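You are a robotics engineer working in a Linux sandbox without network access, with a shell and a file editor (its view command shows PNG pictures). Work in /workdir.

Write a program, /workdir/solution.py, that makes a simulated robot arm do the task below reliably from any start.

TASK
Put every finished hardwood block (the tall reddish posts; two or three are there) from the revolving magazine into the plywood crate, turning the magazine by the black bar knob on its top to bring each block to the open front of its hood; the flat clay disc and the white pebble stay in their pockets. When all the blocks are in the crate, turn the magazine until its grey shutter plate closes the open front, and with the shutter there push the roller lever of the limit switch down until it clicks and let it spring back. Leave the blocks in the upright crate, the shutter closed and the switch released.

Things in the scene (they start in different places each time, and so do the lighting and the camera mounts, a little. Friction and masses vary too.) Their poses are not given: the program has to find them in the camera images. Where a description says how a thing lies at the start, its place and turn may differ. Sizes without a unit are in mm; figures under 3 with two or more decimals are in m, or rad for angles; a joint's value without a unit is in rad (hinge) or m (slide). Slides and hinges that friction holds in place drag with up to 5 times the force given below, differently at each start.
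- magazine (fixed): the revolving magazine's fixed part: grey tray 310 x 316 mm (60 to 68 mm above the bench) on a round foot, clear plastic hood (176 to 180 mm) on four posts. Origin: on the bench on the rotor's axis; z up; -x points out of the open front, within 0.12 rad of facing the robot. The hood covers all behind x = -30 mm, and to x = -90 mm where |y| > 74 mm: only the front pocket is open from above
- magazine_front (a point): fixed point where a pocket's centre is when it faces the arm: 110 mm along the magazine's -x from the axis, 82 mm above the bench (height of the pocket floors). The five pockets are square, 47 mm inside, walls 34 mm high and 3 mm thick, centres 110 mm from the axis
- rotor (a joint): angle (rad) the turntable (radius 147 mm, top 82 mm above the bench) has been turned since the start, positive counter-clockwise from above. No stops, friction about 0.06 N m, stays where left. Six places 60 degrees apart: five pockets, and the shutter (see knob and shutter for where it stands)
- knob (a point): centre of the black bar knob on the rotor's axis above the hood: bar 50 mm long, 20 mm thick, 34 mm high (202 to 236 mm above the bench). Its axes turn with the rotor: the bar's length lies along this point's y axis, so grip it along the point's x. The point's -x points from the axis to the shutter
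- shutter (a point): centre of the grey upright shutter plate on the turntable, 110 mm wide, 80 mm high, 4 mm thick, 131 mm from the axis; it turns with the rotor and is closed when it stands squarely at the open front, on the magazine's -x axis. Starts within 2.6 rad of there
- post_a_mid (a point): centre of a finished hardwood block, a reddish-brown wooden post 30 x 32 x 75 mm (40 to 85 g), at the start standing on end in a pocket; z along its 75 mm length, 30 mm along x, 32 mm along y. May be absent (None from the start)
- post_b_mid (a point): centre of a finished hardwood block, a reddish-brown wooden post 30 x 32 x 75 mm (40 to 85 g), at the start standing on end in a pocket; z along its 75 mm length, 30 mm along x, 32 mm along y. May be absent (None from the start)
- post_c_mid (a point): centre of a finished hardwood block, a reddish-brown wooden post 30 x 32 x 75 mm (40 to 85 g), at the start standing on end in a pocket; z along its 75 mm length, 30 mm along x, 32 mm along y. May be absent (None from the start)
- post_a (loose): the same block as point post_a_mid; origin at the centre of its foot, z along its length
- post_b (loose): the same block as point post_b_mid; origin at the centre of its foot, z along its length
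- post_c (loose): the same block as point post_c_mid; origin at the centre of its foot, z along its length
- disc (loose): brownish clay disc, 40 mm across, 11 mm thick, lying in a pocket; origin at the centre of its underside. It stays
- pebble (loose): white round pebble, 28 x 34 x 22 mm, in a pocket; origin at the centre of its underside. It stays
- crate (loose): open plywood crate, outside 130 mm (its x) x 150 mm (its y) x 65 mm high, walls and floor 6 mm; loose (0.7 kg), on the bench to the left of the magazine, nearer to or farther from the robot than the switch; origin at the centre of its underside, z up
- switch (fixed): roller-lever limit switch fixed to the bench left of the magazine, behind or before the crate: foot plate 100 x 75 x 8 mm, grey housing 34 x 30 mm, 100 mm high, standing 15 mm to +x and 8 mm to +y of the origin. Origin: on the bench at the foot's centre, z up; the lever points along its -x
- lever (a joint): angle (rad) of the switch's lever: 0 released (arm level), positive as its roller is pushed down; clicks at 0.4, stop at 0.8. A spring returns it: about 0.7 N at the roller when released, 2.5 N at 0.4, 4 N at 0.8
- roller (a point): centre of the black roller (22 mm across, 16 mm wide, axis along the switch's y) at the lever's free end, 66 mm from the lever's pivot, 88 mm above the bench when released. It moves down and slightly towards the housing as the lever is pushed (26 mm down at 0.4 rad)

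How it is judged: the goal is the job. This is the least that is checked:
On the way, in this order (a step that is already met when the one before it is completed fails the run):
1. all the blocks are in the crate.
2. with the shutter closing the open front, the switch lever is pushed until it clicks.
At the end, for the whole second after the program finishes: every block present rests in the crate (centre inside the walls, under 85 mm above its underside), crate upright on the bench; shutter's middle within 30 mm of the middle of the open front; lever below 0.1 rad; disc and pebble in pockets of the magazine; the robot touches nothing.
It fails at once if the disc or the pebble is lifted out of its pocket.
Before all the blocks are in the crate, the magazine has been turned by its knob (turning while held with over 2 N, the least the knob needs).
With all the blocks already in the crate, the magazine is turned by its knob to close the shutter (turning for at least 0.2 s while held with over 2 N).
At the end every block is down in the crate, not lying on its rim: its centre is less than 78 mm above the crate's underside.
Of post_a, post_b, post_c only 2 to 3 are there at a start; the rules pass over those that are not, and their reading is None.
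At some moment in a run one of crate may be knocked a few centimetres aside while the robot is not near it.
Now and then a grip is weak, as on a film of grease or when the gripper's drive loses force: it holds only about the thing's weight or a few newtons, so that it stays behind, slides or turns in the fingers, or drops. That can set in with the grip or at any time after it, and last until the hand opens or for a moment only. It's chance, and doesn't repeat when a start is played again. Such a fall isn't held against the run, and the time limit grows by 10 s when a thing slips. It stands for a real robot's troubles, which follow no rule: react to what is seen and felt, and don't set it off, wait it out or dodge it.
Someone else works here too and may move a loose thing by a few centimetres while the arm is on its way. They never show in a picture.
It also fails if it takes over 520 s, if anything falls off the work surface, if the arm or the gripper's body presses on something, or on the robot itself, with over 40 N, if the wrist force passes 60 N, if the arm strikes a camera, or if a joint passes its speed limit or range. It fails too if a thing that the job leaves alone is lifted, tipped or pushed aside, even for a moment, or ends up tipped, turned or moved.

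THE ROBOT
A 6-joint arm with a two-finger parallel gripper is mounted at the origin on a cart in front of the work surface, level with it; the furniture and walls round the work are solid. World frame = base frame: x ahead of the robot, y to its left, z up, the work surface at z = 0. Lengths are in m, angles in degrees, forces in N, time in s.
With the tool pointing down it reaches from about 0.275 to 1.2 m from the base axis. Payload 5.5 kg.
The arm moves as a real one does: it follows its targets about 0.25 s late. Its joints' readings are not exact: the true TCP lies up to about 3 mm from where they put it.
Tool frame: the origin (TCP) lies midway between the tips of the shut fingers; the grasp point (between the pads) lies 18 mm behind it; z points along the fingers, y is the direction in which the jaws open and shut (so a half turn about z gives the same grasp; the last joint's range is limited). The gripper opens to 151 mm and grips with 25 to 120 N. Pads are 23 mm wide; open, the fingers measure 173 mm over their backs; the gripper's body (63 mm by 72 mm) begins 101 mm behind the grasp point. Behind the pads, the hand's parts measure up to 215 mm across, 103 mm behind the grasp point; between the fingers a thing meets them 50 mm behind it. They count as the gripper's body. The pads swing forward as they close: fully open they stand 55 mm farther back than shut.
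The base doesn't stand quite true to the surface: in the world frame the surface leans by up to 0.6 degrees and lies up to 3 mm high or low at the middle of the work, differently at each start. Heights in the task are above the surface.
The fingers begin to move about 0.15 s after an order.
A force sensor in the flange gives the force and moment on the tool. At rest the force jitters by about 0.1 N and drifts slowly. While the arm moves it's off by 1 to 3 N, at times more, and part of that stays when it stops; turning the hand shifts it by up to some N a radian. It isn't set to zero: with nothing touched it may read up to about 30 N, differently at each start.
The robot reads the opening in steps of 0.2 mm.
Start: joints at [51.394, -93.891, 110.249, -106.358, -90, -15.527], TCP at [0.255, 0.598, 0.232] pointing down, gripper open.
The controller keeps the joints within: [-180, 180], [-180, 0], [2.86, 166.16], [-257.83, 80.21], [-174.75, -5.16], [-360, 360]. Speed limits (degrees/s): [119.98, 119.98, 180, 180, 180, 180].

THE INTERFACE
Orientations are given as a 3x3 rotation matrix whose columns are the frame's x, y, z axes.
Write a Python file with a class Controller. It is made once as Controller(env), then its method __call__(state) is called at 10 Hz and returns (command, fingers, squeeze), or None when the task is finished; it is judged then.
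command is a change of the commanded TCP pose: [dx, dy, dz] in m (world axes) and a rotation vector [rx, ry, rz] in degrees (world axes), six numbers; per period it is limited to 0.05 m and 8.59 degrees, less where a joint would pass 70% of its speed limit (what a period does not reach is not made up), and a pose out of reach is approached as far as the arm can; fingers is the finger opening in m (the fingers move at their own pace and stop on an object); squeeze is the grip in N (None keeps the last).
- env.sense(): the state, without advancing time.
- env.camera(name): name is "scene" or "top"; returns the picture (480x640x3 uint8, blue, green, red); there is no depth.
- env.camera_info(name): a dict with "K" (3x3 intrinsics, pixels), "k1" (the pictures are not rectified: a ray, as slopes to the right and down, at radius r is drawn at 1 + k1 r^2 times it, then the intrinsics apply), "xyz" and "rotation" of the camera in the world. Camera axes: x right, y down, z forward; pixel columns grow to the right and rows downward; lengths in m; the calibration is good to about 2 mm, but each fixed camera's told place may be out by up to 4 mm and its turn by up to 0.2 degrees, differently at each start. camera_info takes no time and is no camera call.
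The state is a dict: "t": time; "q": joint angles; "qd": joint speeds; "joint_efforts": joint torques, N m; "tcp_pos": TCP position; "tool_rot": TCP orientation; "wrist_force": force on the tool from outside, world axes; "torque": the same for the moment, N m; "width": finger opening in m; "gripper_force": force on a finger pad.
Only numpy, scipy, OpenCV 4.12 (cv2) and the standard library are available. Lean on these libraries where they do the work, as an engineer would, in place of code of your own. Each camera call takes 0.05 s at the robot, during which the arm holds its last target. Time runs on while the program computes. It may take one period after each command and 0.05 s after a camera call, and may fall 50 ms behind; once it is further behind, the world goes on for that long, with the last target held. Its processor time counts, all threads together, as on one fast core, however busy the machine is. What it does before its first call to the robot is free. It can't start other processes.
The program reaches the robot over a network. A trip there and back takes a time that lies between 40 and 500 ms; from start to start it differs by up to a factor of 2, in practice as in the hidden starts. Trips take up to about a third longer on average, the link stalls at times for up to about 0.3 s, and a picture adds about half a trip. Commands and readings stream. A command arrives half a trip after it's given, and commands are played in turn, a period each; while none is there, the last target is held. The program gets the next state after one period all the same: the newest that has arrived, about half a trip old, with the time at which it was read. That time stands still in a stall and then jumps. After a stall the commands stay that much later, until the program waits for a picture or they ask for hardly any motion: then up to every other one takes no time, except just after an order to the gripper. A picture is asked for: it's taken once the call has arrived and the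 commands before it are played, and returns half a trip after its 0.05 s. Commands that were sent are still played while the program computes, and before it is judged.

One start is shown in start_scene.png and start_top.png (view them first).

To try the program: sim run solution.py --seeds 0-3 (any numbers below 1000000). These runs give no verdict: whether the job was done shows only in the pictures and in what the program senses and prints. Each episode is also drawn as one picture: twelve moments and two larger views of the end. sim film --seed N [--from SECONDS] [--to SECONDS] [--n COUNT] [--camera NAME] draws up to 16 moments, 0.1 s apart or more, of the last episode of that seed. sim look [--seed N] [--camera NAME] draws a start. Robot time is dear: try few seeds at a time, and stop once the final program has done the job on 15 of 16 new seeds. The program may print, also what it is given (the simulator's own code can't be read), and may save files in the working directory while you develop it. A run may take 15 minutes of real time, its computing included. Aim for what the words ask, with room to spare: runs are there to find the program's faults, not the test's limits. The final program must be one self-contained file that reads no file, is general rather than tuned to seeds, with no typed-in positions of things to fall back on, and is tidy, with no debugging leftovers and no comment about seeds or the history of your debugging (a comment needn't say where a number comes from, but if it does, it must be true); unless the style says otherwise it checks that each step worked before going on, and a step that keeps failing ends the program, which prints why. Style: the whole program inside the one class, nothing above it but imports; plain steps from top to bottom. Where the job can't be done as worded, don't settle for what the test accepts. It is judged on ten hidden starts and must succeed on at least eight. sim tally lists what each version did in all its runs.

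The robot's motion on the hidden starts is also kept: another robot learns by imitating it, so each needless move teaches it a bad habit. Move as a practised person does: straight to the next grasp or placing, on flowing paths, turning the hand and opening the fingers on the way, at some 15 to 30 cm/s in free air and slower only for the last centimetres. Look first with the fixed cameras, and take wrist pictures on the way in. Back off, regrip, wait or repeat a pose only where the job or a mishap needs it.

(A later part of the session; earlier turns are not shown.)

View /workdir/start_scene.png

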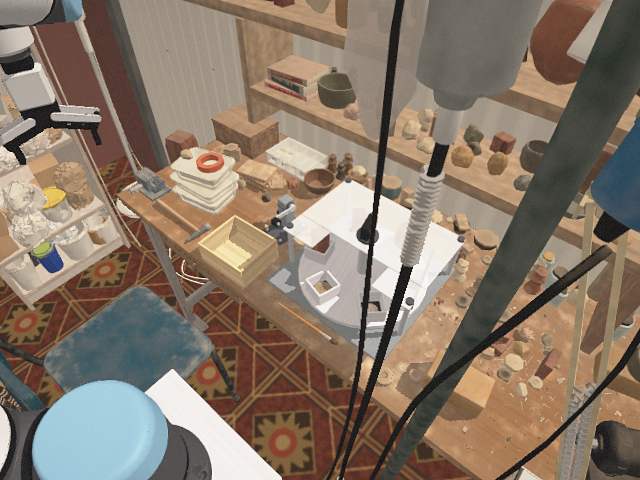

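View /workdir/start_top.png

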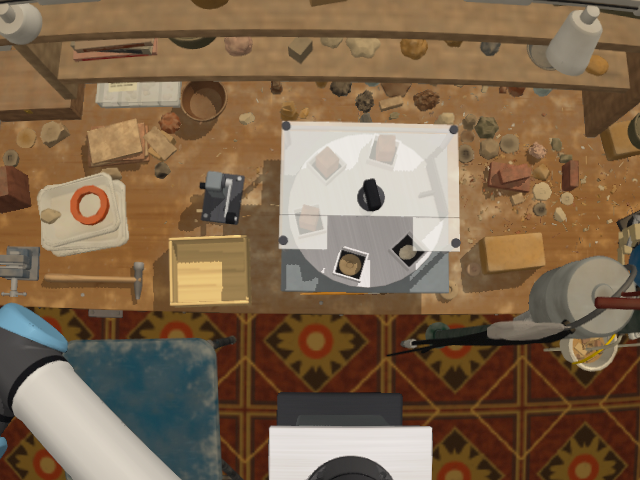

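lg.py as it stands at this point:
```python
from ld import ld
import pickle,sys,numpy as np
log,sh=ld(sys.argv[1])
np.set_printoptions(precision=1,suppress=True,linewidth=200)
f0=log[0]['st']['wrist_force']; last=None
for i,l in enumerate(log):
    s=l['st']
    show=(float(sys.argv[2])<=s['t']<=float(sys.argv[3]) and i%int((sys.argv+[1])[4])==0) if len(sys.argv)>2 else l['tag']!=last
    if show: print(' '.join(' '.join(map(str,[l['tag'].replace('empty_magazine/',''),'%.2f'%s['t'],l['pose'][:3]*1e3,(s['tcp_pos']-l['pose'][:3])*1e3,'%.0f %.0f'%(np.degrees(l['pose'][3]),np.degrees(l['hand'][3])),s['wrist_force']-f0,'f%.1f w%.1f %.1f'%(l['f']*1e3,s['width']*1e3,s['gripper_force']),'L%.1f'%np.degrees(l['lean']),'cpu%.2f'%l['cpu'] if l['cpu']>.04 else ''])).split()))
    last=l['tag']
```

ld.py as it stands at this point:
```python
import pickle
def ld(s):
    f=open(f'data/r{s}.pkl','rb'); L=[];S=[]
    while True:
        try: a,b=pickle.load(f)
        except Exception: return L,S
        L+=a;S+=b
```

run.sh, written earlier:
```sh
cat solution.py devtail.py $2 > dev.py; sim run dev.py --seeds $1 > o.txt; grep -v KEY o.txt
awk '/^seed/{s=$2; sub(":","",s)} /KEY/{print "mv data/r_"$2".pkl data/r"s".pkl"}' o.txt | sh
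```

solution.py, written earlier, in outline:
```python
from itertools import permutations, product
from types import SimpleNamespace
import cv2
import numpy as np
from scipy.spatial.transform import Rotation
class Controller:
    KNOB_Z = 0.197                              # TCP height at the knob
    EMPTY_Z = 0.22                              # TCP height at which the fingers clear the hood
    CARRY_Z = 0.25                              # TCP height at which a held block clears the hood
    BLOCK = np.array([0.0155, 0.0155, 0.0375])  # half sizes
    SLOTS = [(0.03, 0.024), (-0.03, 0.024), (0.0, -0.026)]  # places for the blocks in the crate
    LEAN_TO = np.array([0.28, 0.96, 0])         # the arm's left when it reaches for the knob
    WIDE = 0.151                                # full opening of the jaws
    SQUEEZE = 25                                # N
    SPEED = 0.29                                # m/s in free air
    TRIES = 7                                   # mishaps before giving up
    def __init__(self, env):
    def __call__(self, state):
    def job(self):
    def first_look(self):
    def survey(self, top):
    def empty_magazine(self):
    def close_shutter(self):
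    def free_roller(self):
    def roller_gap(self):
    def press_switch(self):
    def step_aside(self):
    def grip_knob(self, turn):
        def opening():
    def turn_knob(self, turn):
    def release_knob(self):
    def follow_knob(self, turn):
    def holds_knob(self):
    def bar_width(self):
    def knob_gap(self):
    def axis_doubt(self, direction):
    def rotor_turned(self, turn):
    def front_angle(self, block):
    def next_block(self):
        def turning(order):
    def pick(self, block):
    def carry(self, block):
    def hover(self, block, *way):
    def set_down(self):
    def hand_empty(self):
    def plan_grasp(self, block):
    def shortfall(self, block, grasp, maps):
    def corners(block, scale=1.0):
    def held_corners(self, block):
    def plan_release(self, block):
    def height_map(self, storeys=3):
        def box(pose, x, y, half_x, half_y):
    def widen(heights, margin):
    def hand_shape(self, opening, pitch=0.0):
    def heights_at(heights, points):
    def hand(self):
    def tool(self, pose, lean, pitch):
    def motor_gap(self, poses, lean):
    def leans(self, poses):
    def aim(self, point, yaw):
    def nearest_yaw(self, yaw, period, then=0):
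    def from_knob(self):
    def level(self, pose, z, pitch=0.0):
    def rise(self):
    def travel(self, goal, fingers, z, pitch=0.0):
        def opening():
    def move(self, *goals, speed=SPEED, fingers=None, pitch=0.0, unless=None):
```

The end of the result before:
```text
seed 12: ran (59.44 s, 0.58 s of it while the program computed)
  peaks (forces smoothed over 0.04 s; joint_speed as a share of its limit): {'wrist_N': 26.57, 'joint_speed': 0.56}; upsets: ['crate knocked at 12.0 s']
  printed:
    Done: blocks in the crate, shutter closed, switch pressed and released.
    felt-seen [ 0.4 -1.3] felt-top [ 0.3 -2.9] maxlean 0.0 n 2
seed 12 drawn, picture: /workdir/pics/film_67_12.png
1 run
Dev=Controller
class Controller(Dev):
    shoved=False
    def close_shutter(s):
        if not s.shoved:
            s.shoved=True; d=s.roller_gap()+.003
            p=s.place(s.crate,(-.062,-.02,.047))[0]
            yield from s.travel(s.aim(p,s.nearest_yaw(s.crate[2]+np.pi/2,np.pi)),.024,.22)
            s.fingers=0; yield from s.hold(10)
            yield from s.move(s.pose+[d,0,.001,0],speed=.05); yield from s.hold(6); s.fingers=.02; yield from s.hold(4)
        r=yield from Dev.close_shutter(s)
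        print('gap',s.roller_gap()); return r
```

```bash
cd /workdir && sim film --seed 12 --from 45 --to 59 --n 12; python3 lg.py 12 49.3 59.5 3
```

View /workdir/pics/film_67_12.png

```text
picture: /workdir/pics/part_2_12.png
free_roller/arrive/wait/hold 49.42 [396.2 273.4 48. ] [ 4.3 -0.1 -0.1] 272 272 [ 5.9 2.5 -0.6] f0.0 w3.9 24.8 L0.0
free_roller/hold 49.72 [396.2 273.4 48. ] [ 0.8 -0. 0.1] 272 272 [ 5.5 2.2 -1.1] f20.0 w3.9 24.8 L0.0
press_switch/travel/move 50.03 [396.2 273.4 60.9] [ 0.3 -0. -12.8] 272 272 [ 5.7 2.2 -1.1] f20.0 w3.9 24.8 L0.0
press_switch/travel/move 50.33 [396.2 273.4 126.7] [ 0. -0. -78.7] 272 272 [ 3.7 2.2 -0. ] f20.0 w15.5 0.0 L0.0
press_switch/travel/move 50.60 [409.9 269.4 207.1] [ -13.8 4. -158.2] 272 272 [3.6 2. 0.1] f0.0 w20.1 0.0 L0.0
press_switch/travel/move 50.94 [483.8 247.9 226.8] [ -87.4 25.5 -150.2] 270 272 [ 4.3 2.5 -0.6] f0.0 w20.1 0.0 L0.0
press_switch/travel/move 51.22 [551. 228.4 196.2] [-152.5 45.2 -59.7] 268 272 [ 1.9 3.5 -0.2] f0.0 w18.5 0.0 L0.0
press_switch/travel/move 51.52 [558.1 226.3 144.7] [-131.4 39.4 60.6] 268 271 [1. 2.9 1.4] f0.0 w0.0 0.0 L0.0
press_switch/travel/move 51.82 [558.1 226.3 120.7] [-66.4 20.6 99.7] 268 270 [3.7 0.7 1.4] f0.0 w-0.0 0.0 L0.0
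press_switch/move 53.80 [558.1 226.3 109. ] [ 0. -0. 10.] 268 268 [3.4 1.8 0.6] f0.0 w-0.0 0.0 L0.0
press_switch/move 54.06 [557.5 226.3 88.8] [ 0.6 -0. 30.2] 268 268 [3.2 1.6 0.6] f0.0 w0.0 0.0 L0.0
press_switch/move 54.32 [560.4 226.2 69. ] [-2.3 0.1 49.8] 268 268 [3.2 1.5 0.8] f0.0 w-0.0 0.0 L0.0
press_switch/arrive/wait/hold 54.66 [562.5 226.2 62.8] [-4.3 0.2 47.6] 268 268 [3.1 1.3 0.2] f0.0 w0.0 0.0 L0.0
press_switch/arrive/wait/hold 55.02 [562.5 226.2 62.8] [-4.5 0.2 25.8] 268 268 [2.5 1.6 1.6] f0.0 w0.0 0.6 L0.0
press_switch/arrive/wait/hold 55.32 [562.5 226.2 62.8] [-1.9 0.1 7.7] 268 268 [2. 1.9 2.7] f0.0 w-0.0 1.3 L0.0
press_switch/feel/hold 55.61 [562.5 226.2 62.8] [0. 0. 1.4] 268 268 [3.5 1.2 3.9] f0.0 w0.0 1.7 L0.0
press_switch/move 55.91 [559.5 226.3 88.1] [ 3.4 -0.1 -24.8] 268 268 [3.8 1.4 4.2] f0.0 w0.0 1.8 L0.0
press_switch/move 56.19 [558.1 226.3 123.5] [ 4.8 -0.2 -60.3] 268 268 [3.8 1.4 4.3] f0.0 w0.0 1.8 L0.0
press_switch/move 56.51 [558.1 226.3 139. ] [ 3.6 -0.1 -70.7] 268 268 [1.7 2.4 1.8] f0.0 w-0.0 1.1 L0.0
press_switch/arrive/wait/hold 56.77 [558.1 226.3 139. ] [ 1.8 -0. -50.5] 268 268 [3.7 1.8 1.4] f0.0 w-0.0 0.4 L0.0
press_switch/arrive/wait/hold 57.05 [558.1 226.3 139. ] [ 0.7 0. -20.6] 268 268 [2.9 2.7 0.7] f0.0 w0.0 0.0 L0.0
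press_switch/feel/hold 57.37 [558.1 226.3 139. ] [ 0.2 0. -3. ] 268 268 [3.2 2.1 0.2] f0.0 w-0.0 0.0 L0.0
```

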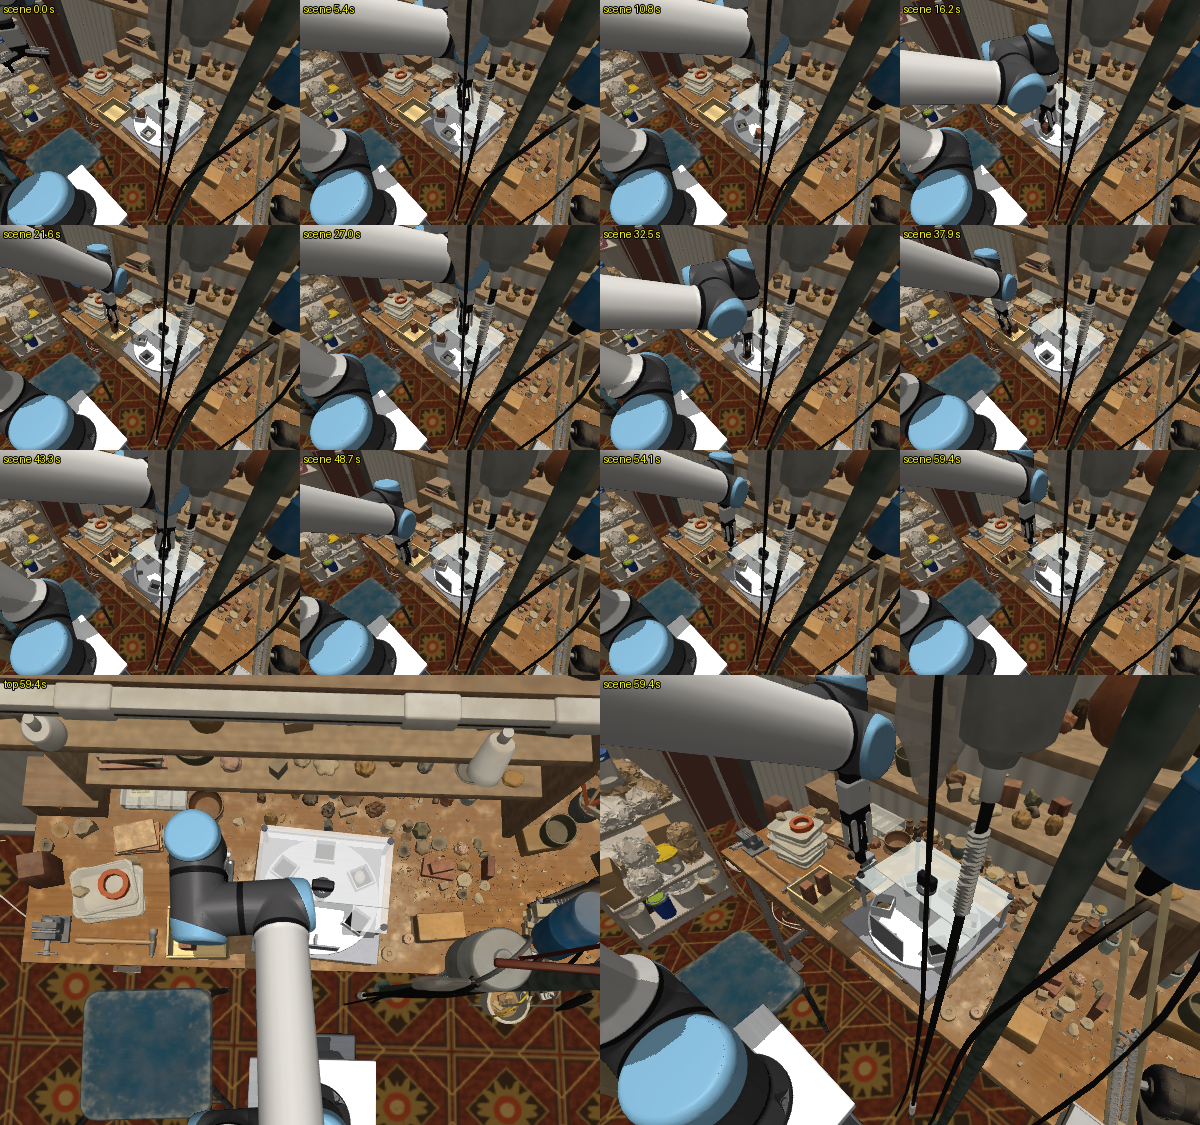

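```bash
cd /workdir && awk 'length>120' solution.py; cp solution.py v_final1.py; sim run solution.py --seeds 100-103
```

```text
seed 100: ran (58.17 s, 0.81 s of it while the program computed)
  peaks (forces smoothed over 0.04 s; joint_speed as a share of its limit): {'wrist_N': 28.07, 'joint_speed': 0.4}; upsets: ['crate knocked at 20.6 s']
  printed:
    Looking again: a block is missing from the crate
    Stopped: a block is not in the crate, and I cannot see where it went
seed 101: ran (49.55 s, 0.5 s of it while the program computed)
  peaks (forces smoothed over 0.04 s; joint_speed as a share of its limit): {'wrist_N': 24.29, 'joint_speed': 0.56}; upsets: ['crate knocked at 34.6 s']
  printed:
    Done: blocks in the crate, shutter closed, switch pressed and released.
seed 102: ran (68.14 s, 0.62 s of it while the program computed)
  peaks (forces smoothed over 0.04 s; joint_speed as a share of its limit): {'wrist_N': 54.24, 'joint_speed': 0.57}; upsets: ['crate was moved 26 mm at 3.6 s', 'crate knocked at 58.8 s']
  printed:
    Done: blocks in the crate, shutter closed, switch pressed and released.
seed 103: ran (66.11 s, 0.61 s of it while the program computed)
  peaks (forces smoothed over 0.04 s; joint_speed as a share of its limit): {'wrist_N': 20.99, 'joint_speed': 0.4}; upsets: ['crate was moved 18 mm at 3.4 s', 'crate knocked at 37.6 s']
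  printed:
    Done: blocks in the crate, shutter closed, switch pressed and released.
seed 100 drawn, picture: /workdir/pics/film_71_100.png
seed 101 drawn, picture: /workdir/pics/film_71_101.png
seed 102 drawn, picture: /workdir/pics/film_71_102.png
seed 103 drawn, picture: /workdir/pics/film_71_103.png
4 run
```

View /workdir/pics/film_71_100.png

View /workdir/pics/film_71_102.png

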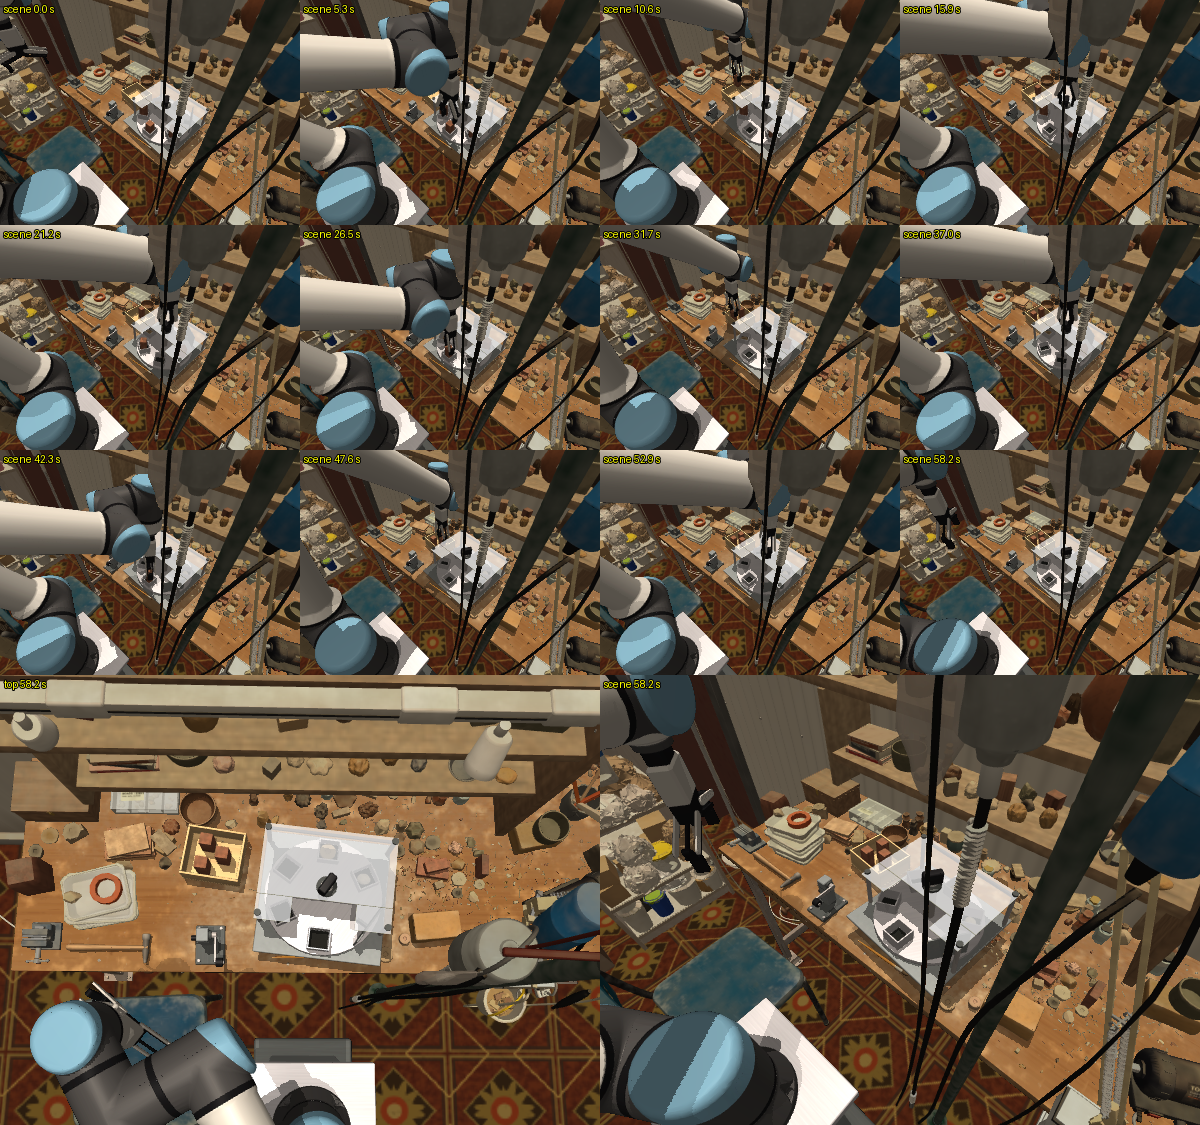

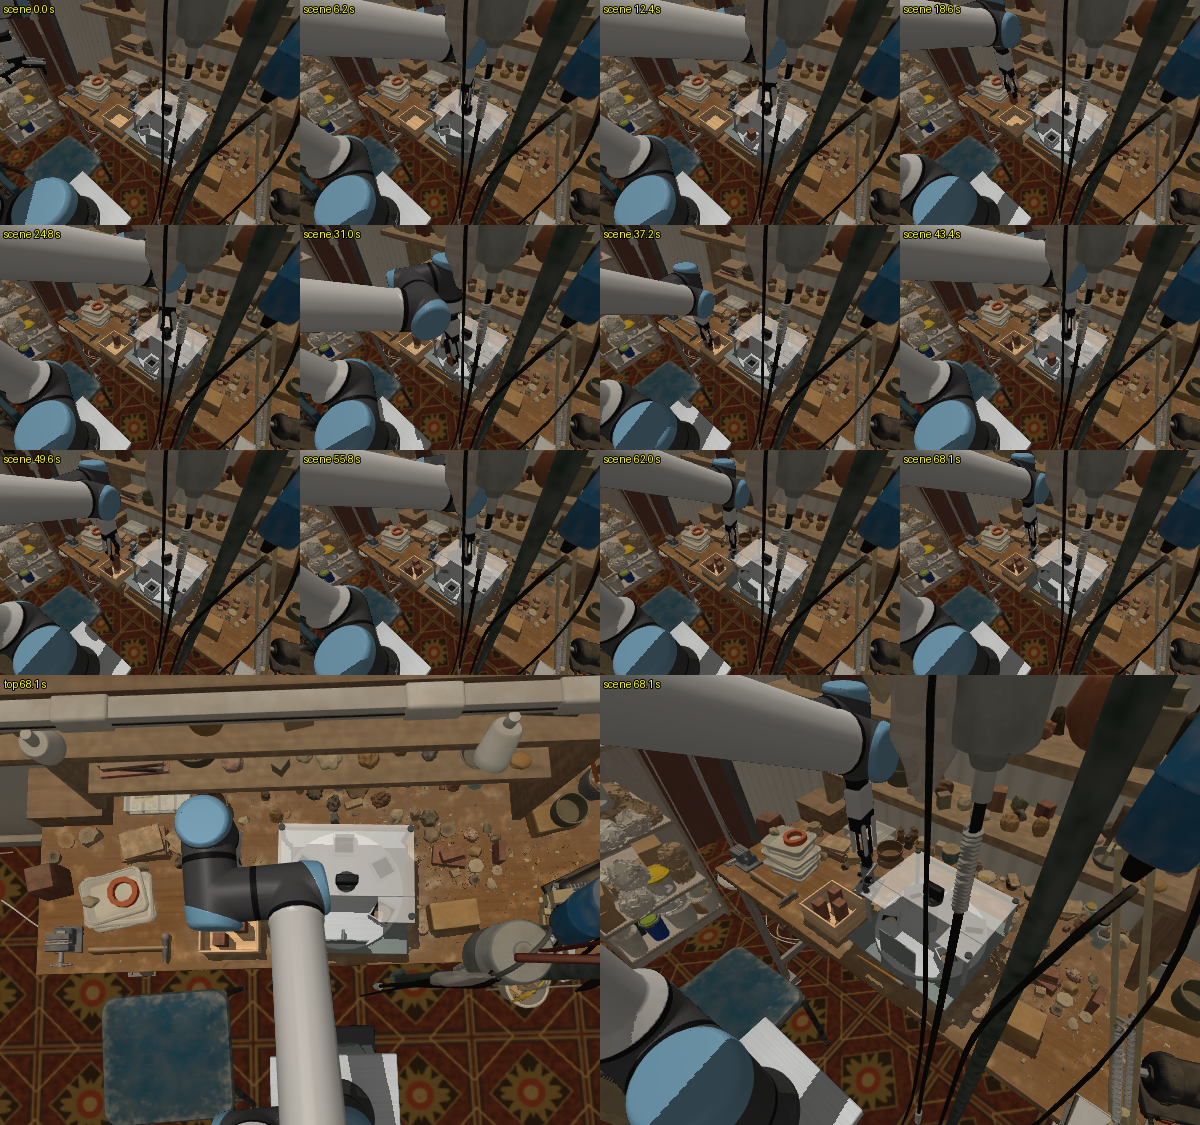

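```bash
cd /workdir && cat run.sh devtail.py sh.py lg.py; sh run.sh 100,102
```

```text
cat solution.py devtail.py $2 > dev.py; sim run dev.py --seeds $1 > o.txt; grep -v KEY o.txt
awk '/^seed/{s=$2; sub(":","",s)} /KEY/{print "mv data/r_"$2".pkl data/r"s".pkl"}' o.txt | sh

import pickle, time, traceback
Base=Controller
class Controller(Base):
    def __init__(s,env):
        Base.__init__(s,env); s.log=[]; s.shots=[]
    def where(s):
        g=s.steps; n=[]
        while g is not None and hasattr(g,'gi_code'): n.append(g.gi_code.co_name); g=g.gi_yieldfrom
        return '/'.join(n[1:-1])
    def look(s,name):
        c=Base.look(s,name)
        import copy
        keep={k:copy.deepcopy(v) for k,v in s.__dict__.items() if k not in('env','steps','log','shots','first_picture','file')}
        s.shots.append(dict(name=name,i=len(s.log),cam=dict(c.__dict__,image=c.image.astype(np.uint8)),vars=keep,by=traceback.extract_stack()[-2].name)); return c
    def tweak(s,r): return r
    def __call__(s,st):
        t=time.process_time()
        try: r=Base.__call__(s,st)
        except Exception: traceback.print_exc(); print(traceback.format_exc()); r=None
        s.log.append(dict(tag=s.where(),st=st,pose=s.pose.copy(),f=s.fingers,lean=s.lean,axis=np.copy(getattr(s,'axis',0)),hand=s.hand(),cpu=time.process_time()-t))
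        if len(s.log)==1:
            k='%.6f'%s.env.camera_info('top')['xyz'][0]; print('KEY',k); s.file=open('data/r_%s.pkl'%k,'wb'); s.n=0
        pickle.dump((s.log[-1:],s.shots[s.n:]),s.file); s.file.flush(); s.n=len(s.shots)
        if r is None:
            print('felt-seen',((s.axis-s.log[0]['axis'])*1e3).round(1),'felt-top',((s.axis-s.magazine[:2])*1e3).round(1),'maxlean %.1f'%np.degrees(max(l['lean'] for l in s.log)),'n',s.total)
            return None
        return s.tweak(r)
from ld import ld
import sys,cv2,numpy as np
def grid(L,n): 
    L=list(L)
    while len(L)%n: L.append(L[0]*0)
    return np.vstack([np.hstack(L[i:i+n]) for i in range(0,len(L),n)])
if __name__=='__main__':
  L=[]
  for s in sys.argv[1:]:
    log,sh=ld(s)
    for x in sh[2:]:
        im=x['cam']['image']; im=im[100:340,150:490].copy() if x['name']=='top' else cv2.resize(im[120:330,150:448],(340,240))
        cv2.putText(im,'%s %s %.1f'%(s,x['by'],log[min(x['i'],len(log)-1)]['st']['t']),(0,14),0,.5,(0,255,0)); L.append(im)
  cv2.imwrite('a.png',grid(L,5))
from ld import ld
import pickle,sys,numpy as np
log,sh=ld(sys.argv[1])
np.set_printoptions(precision=1,suppress=True,linewidth=200)
f0=log[0]['st']['wrist_force']; last=None
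for i,l in enumerate(log):
    s=l['st']
    show=(float(sys.argv[2])<=s['t']<=float(sys.argv[3]) and i%int((sys.argv+[1])[4])==0) if len(sys.argv)>2 else l['tag']!=last
    if show: print(' '.join(' '.join(map(str,[l['tag'].replace('empty_magazine/',''),'%.2f'%s['t'],l['pose'][:3]*1e3,(s['tcp_pos']-l['pose'][:3])*1e3,'%.0f %.0f'%(np.degrees(l['pose'][3]),np.degrees(l['hand'][3])),s['wrist_force']-f0,'f%.1f w%.1f %.1f'%(l['f']*1e3,s['width']*1e3,s['gripper_force']),'L%.1f'%np.degrees(l['lean']),'cpu%.2f'%l['cpu'] if l['cpu']>.04 else ''])).split()))
    last=l['tag']
seed 100: ran (58.18 s, 0.9 s of it while the program computed)
  peaks (forces smoothed over 0.04 s; joint_speed as a share of its limit): {'wrist_N': 34.65, 'joint_speed': 0.4}; upsets: ['crate knocked at 20.6 s']
  printed:
    Looking again: a block is missing from the crate
    Stopped: a block is not in the crate, and I cannot see where it went
    felt-seen [1.5 2.4] felt-top [3.2 4.3] maxlean 0.0 n 3
seed 102: ran (67.91 s, 0.61 s of it while the program computed)
  peaks (forces smoothed over 0.04 s; joint_speed as a share of its limit): {'wrist_N': 22.23, 'joint_speed': 0.57}; upsets: ['crate was moved 26 mm at 3.6 s', 'crate knocked at 58.8 s']
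  printed:
    Done: blocks in the crate, shutter closed, switch pressed and released.
    felt-seen [ 0.4 -2.3] felt-top [-3.3 -5.1] maxlean 2.3 n 3
seed 100 drawn, picture: /workdir/pics/film_73_100.png
seed 102 drawn, picture: /workdir/pics/film_73_102.png
2 run
```

```bash
cd /workdir && cat > pk.py <<'E'
from ld import ld
import sys,numpy as np
for s in sys.argv[1:]:
    log,sh=ld(s); f0=log[0]['st']['wrist_force']
    F=np.array([l['st']['wrist_force']-f0 for l in log]); n=np.linalg.norm(F,axis=1)
    for i in range(len(n)):
        if n[i]>14 and n[i]==n[max(0,i-12):i+12].max(): print(s,'%.1f'%log[i]['st']['t'],log[max(i-8,0)]['tag'].replace('empty_magazine/',''),F[i].round(0))
E
python3 pk.py 100 102 12 2 24 25 15 13 11
cat > cc.py <<'E'
from ld import ld
import sys,cv2,numpy as np
from types import SimpleNamespace as NS
from solution import Controller
from sh import grid
L=[]
for s in sys.argv[1:]:
    log,sh=ld(s)
    for x in sh[2:]:
        if x['name']!='top' or x['by']=='press_switch': continue
        c=Controller(None); c.__dict__.update(x['vars']); top=NS(**x['cam']); top.image=top.image.astype(np.float32)
        c.check_crate(top); print(s,x['by'],c.taken,c.in_crate,c.total-len(c.blocks))
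        u,v=c.project(top,np.r_[c.crate[:2],.05]).astype(int)
        L.append(cv2.resize(np.vstack([top.image[v-45:v+45,u-45:u+45],np.repeat(255*c.redness(top.image)[v-45:v+45,u-45:u+45,None],3,2)]),None,fx=3,fy=3,interpolation=0))
cv2.imwrite('a.png',grid(L,5))
E
python3 cc.py 100 102
```

View /workdir/a.png

```text
100 18.6 grip_knob/follow_knob [-19.  15.  18.]
100 35.7 grip_knob/follow_knob [ 5.  4. 14.]
100 38.4 turn_knob/follow_knob [-9.  8.  8.]
100 42.6 pick/hold [-19.   9.  33.]
100 51.1 close_shutter/grip_knob/follow_knob [-11.   8.  12.]
102 9.8 turn_knob/follow_knob [-11.  -0.   9.]
102 32.2 pick/hold [-4.  0. 21.]
102 37.2 set_down/wait/hold [-3. -2. 14.]
102 46.4 pick/hold [-5.  0. 22.]
12 16.6 pick/hold [-4.  4. 13.]
12 25.1 grip_knob/follow_knob [-5.  2. 15.]
12 32.2 pick/travel/move [-6. -1. 26.]
2 8.2 grip_knob/follow_knob [-25.  -7.  18.]
2 11.0 turn_knob/follow_knob [14.  5. -3.]
2 15.3 pick/hold [-4.  4. 13.]
2 30.6 pick/hold [-7. -1. 14.]
2 30.6 pick/hold [-7. -1. 14.]
2 30.6 pick/hold [-7. -1. 14.]
24 24.0 grip_knob/follow_knob [-16. -11.  14.]
24 27.2 turn_knob/follow_knob [25. 12. -8.]
24 37.4 set_down/wait/hold [-3.  1. 18.]
24 42.9 turn_knob/follow_knob [ 14.  -4. -10.]
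24 47.4 pick/travel/move [-1.  5. 15.]
24 57.7 set_down/wait/hold [ 1. -1. 15.]
25 7.1 grip_knob/follow_knob [-4. 12. 11.]
25 9.4 turn_knob/follow_knob [ -2. -15.  -1.]
25 13.1 pick/travel/move [-3.  2. 14.]
25 24.9 turn_knob/follow_knob [  3.  -9. -19.]
25 28.0 pick/hold [-14.   2.  26.]
15 8.3 grip_knob/follow_knob [ 13. -18.  -5.]
15 10.1 turn_knob/follow_knob [-12.   5.  20.]
15 13.8 pick/hold [-6. -3. 28.]
15 18.7 set_down/wait/hold [-4. -5. 21.]
15 22.1 grip_knob/follow_knob [-7.  3. 23.]
15 23.8 turn_knob/follow_knob [-5. 12. 12.]
15 29.4 pick/hold [-4. -5. 17.]
15 34.6 set_down/wait/hold [-3. -6. 16.]
13 8.0 grip_knob/follow_knob [ 18. -12.   1.]
13 9.8 turn_knob/follow_knob [-4.  4. 14.]
13 41.5 pick/hold [-0.  6. 21.]
11 7.8 grip_knob/follow_knob [ 7. 24. 11.]
11 9.8 turn_knob/follow_knob [-11.  -8.  13.]
11 14.3 pick/hold [-2.  7. 24.]
11 38.1 pick/travel/move [-0.  7. 15.]
100 pick 0 0 0
100 pick 604 0 1
100 pick 1244 1 2
100 close_shutter 2088 2 3
100 job 2048 2 3
102 pick 0 0 0
102 pick 1268 1 1
102 pick 2360 2 2
102 close_shutter 3512 3 3
[ WARN:0@1.127] global loadsave.cpp:1063 imwrite_ Unsupported depth image for selected encoder is fallbacked to CV_8U.
```

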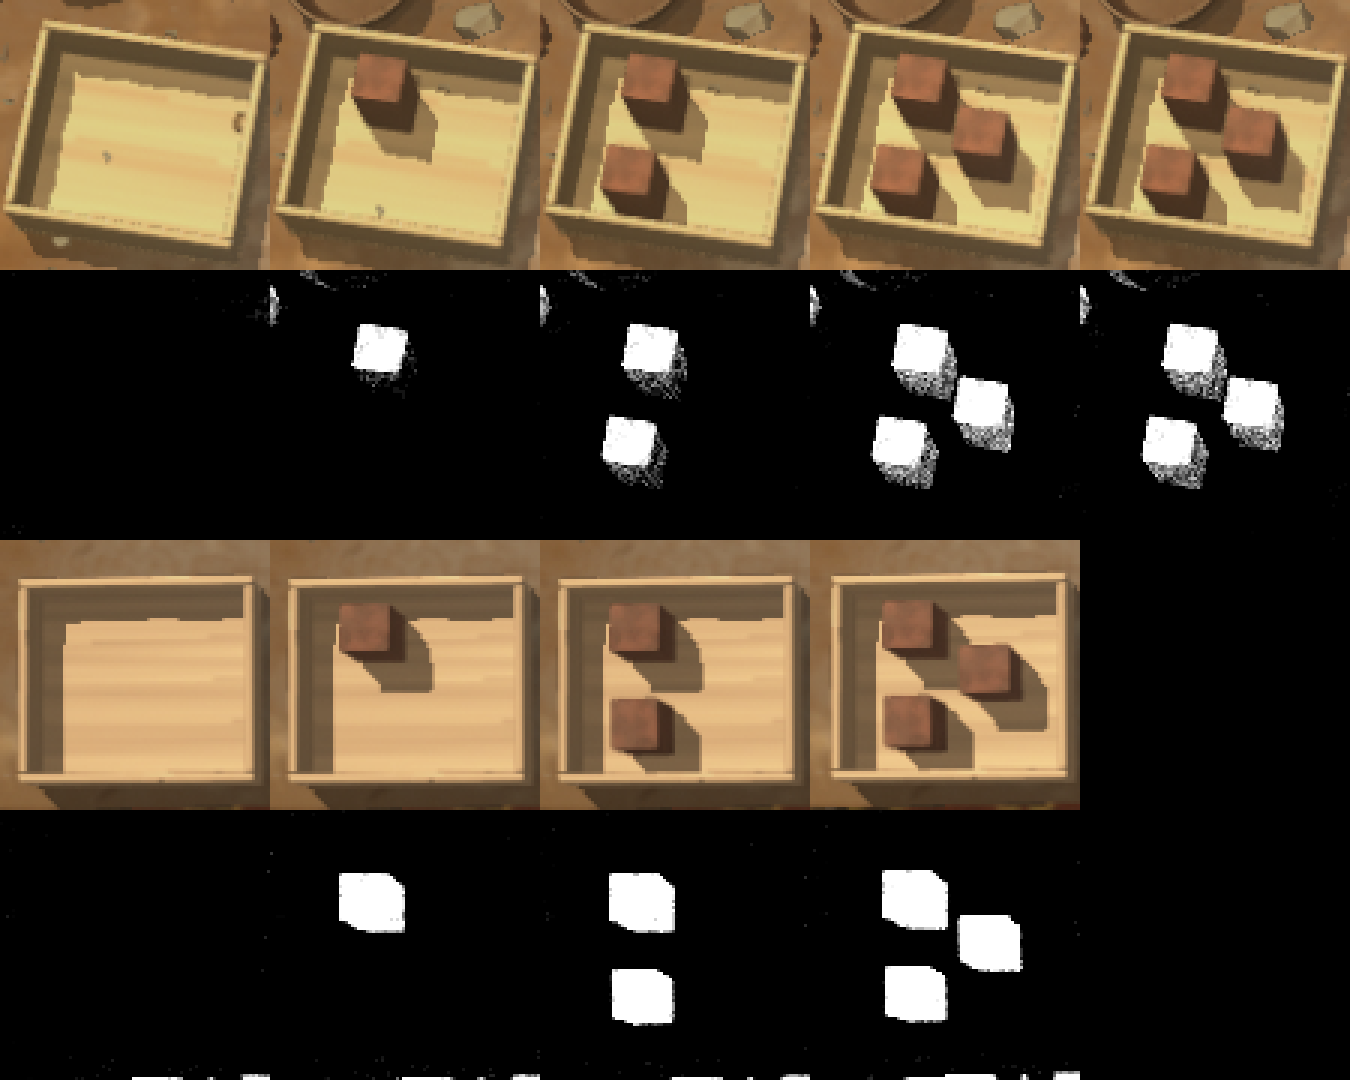

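```bash
cd /workdir && ls data/r*.pkl | tr '\n' ' '; cat > cc2.py <<'E'
from ld import ld
import sys,cv2,numpy as np
from types import SimpleNamespace as NS
from solution import Controller
from sh import grid
L=[]
for s in sys.argv[1:]:
  try:
    log,sh=ld(s)
    x=[x for x in sh[2:] if x['name']=='top' and x['by']!='press_switch'][-1]
  except Exception as e: print(s,'x'); continue
  c=Controller(None); c.__dict__.update(x['vars']); top=NS(**x['cam']); top.image=top.image.astype(np.float32)
  c.crate=c.find_crate(top)
  sm=cv2.blur(top.image,(3,3))
  r=(sm[...,1]+1)/(sm[...,2]+1)
  ply=np.median(c.sample(top,r,c.place(c.crate[None],c.frame(0,0,.065,.062,.072))))
  r=r/ply
  ins=(np.abs(c.local(c.crate,c.bench(0)))<[.059,.069]).all(-1)
  v_=c.sample(top,r,c.bench(.065))[ins]
  print(s,'%.2f'%ply,np.histogram(v_,np.arange(.6,1.12,.03))[0])
  u,v=c.project(top,np.r_[c.crate[:2],.05]).astype(int)
  L.append(cv2.resize(np.vstack([top.image[v-45:v+45,u-45:u+45],np.repeat(255*np.clip((1-r)/.28,0,1)[v-45:v+45,u-45:u+45,None],3,2)]),None,fx=2,fy=2,interpolation=0))
print(np.arange(.6,1.12,.03))
cv2.imwrite('a.png',grid(L,8).astype(np.uint8))
E
python3 cc2.py 100 102 0 1 2 3 4 5 6 7 8 9 10 11 12 13 15 24 25
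```

View /workdir/a.png

```text
data/r0.pkl data/r1.pkl data/r10.pkl data/r100.pkl data/r102.pkl data/r11.pkl data/r12.pkl data/r13.pkl data/r15.pkl data/r2.pkl data/r24.pkl data/r25.pkl data/r3.pkl data/r4.pkl data/r5.pkl data/r6.pkl data/r7.pkl data/r8.pkl data/r9.pkl 100 0.85 [   0    0    0    0   23  351  293  309  197  115  171 1462  330  310
  205  235   65]
102 0.81 [   0    0    0    0    0    0   41  435  360  105  129  119 1749  865
  268    0    0]
0 0.83 [   0    0    0    0  116  155  237  161   53   48   58   73  130 3032
    6    0    0]
1 0.84 [   0    0    0   26  123  243  156   34   34   46   46   51  100 2494
  715    0    0]
2 0.85 [   0    0    0  132  124  259  188   50   50   57   56   83 1573  646
  253  179  310]
3 0.82 [   0    0    0    0  137  157  382  321   70   58   91  105  208 2537
    5    0    0]
4 0.98 [  63  181  289   24   26   53   50   25  442  298  220  243  127  202
 1816    0    0]
5 0.91 [ 68 191 220 459  82  54  45  47 438 344 379 341 251 332 436 175 119]
6 0.82 [  0   0   0   0   0   0 197 371 147  67  68  72 750 979 574 363 227]
7 0.83 [  0   0  11  19  23  76 121  29  13  26  24 810 413 703 446 552 328]
8 0.87 [  0 732 263  62  34  33  32  46  35  32 611 274 213 287 220 364 400]
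9 0.94 [545 358  68  46  31  38  42  44  54 626 572 202 258 264 517 407   0]
10 0.83 [   0    0    0    0 1196  185  195   91   83  103  107  102  724  748
  362  172    2]
11 0.83 [   0    0    0   36   66  191  277   66   51   41   54   69   87 3130
    0    0    0]
12 0.88 [   0    0   43   81  167  267   54   37   32   33   64   68 1579  341
  373  521  349]
13 0.81 [   0    0    0    0    0    0    0  282  564  154   81  161  390 2429
   10    0    0]
15 0.86 [  0   0   0   0   0 156 246  93  99  55  44 416 416 383 608 733 484]
24 0.94 [ 15  59 209 423 139  81  91  72 354 829 267 353 221 232 230 496   0]
25 0.82 [   0    0    0    0    0    1  452  465  116  106   97  132  346 2347
    6    0    0]
[0.6  0.63 0.66 0.69 0.72 0.75 0.78 0.81 0.84 0.87 0.9  0.93 0.96 0.99
 1.02 1.05 1.08 1.11]
```

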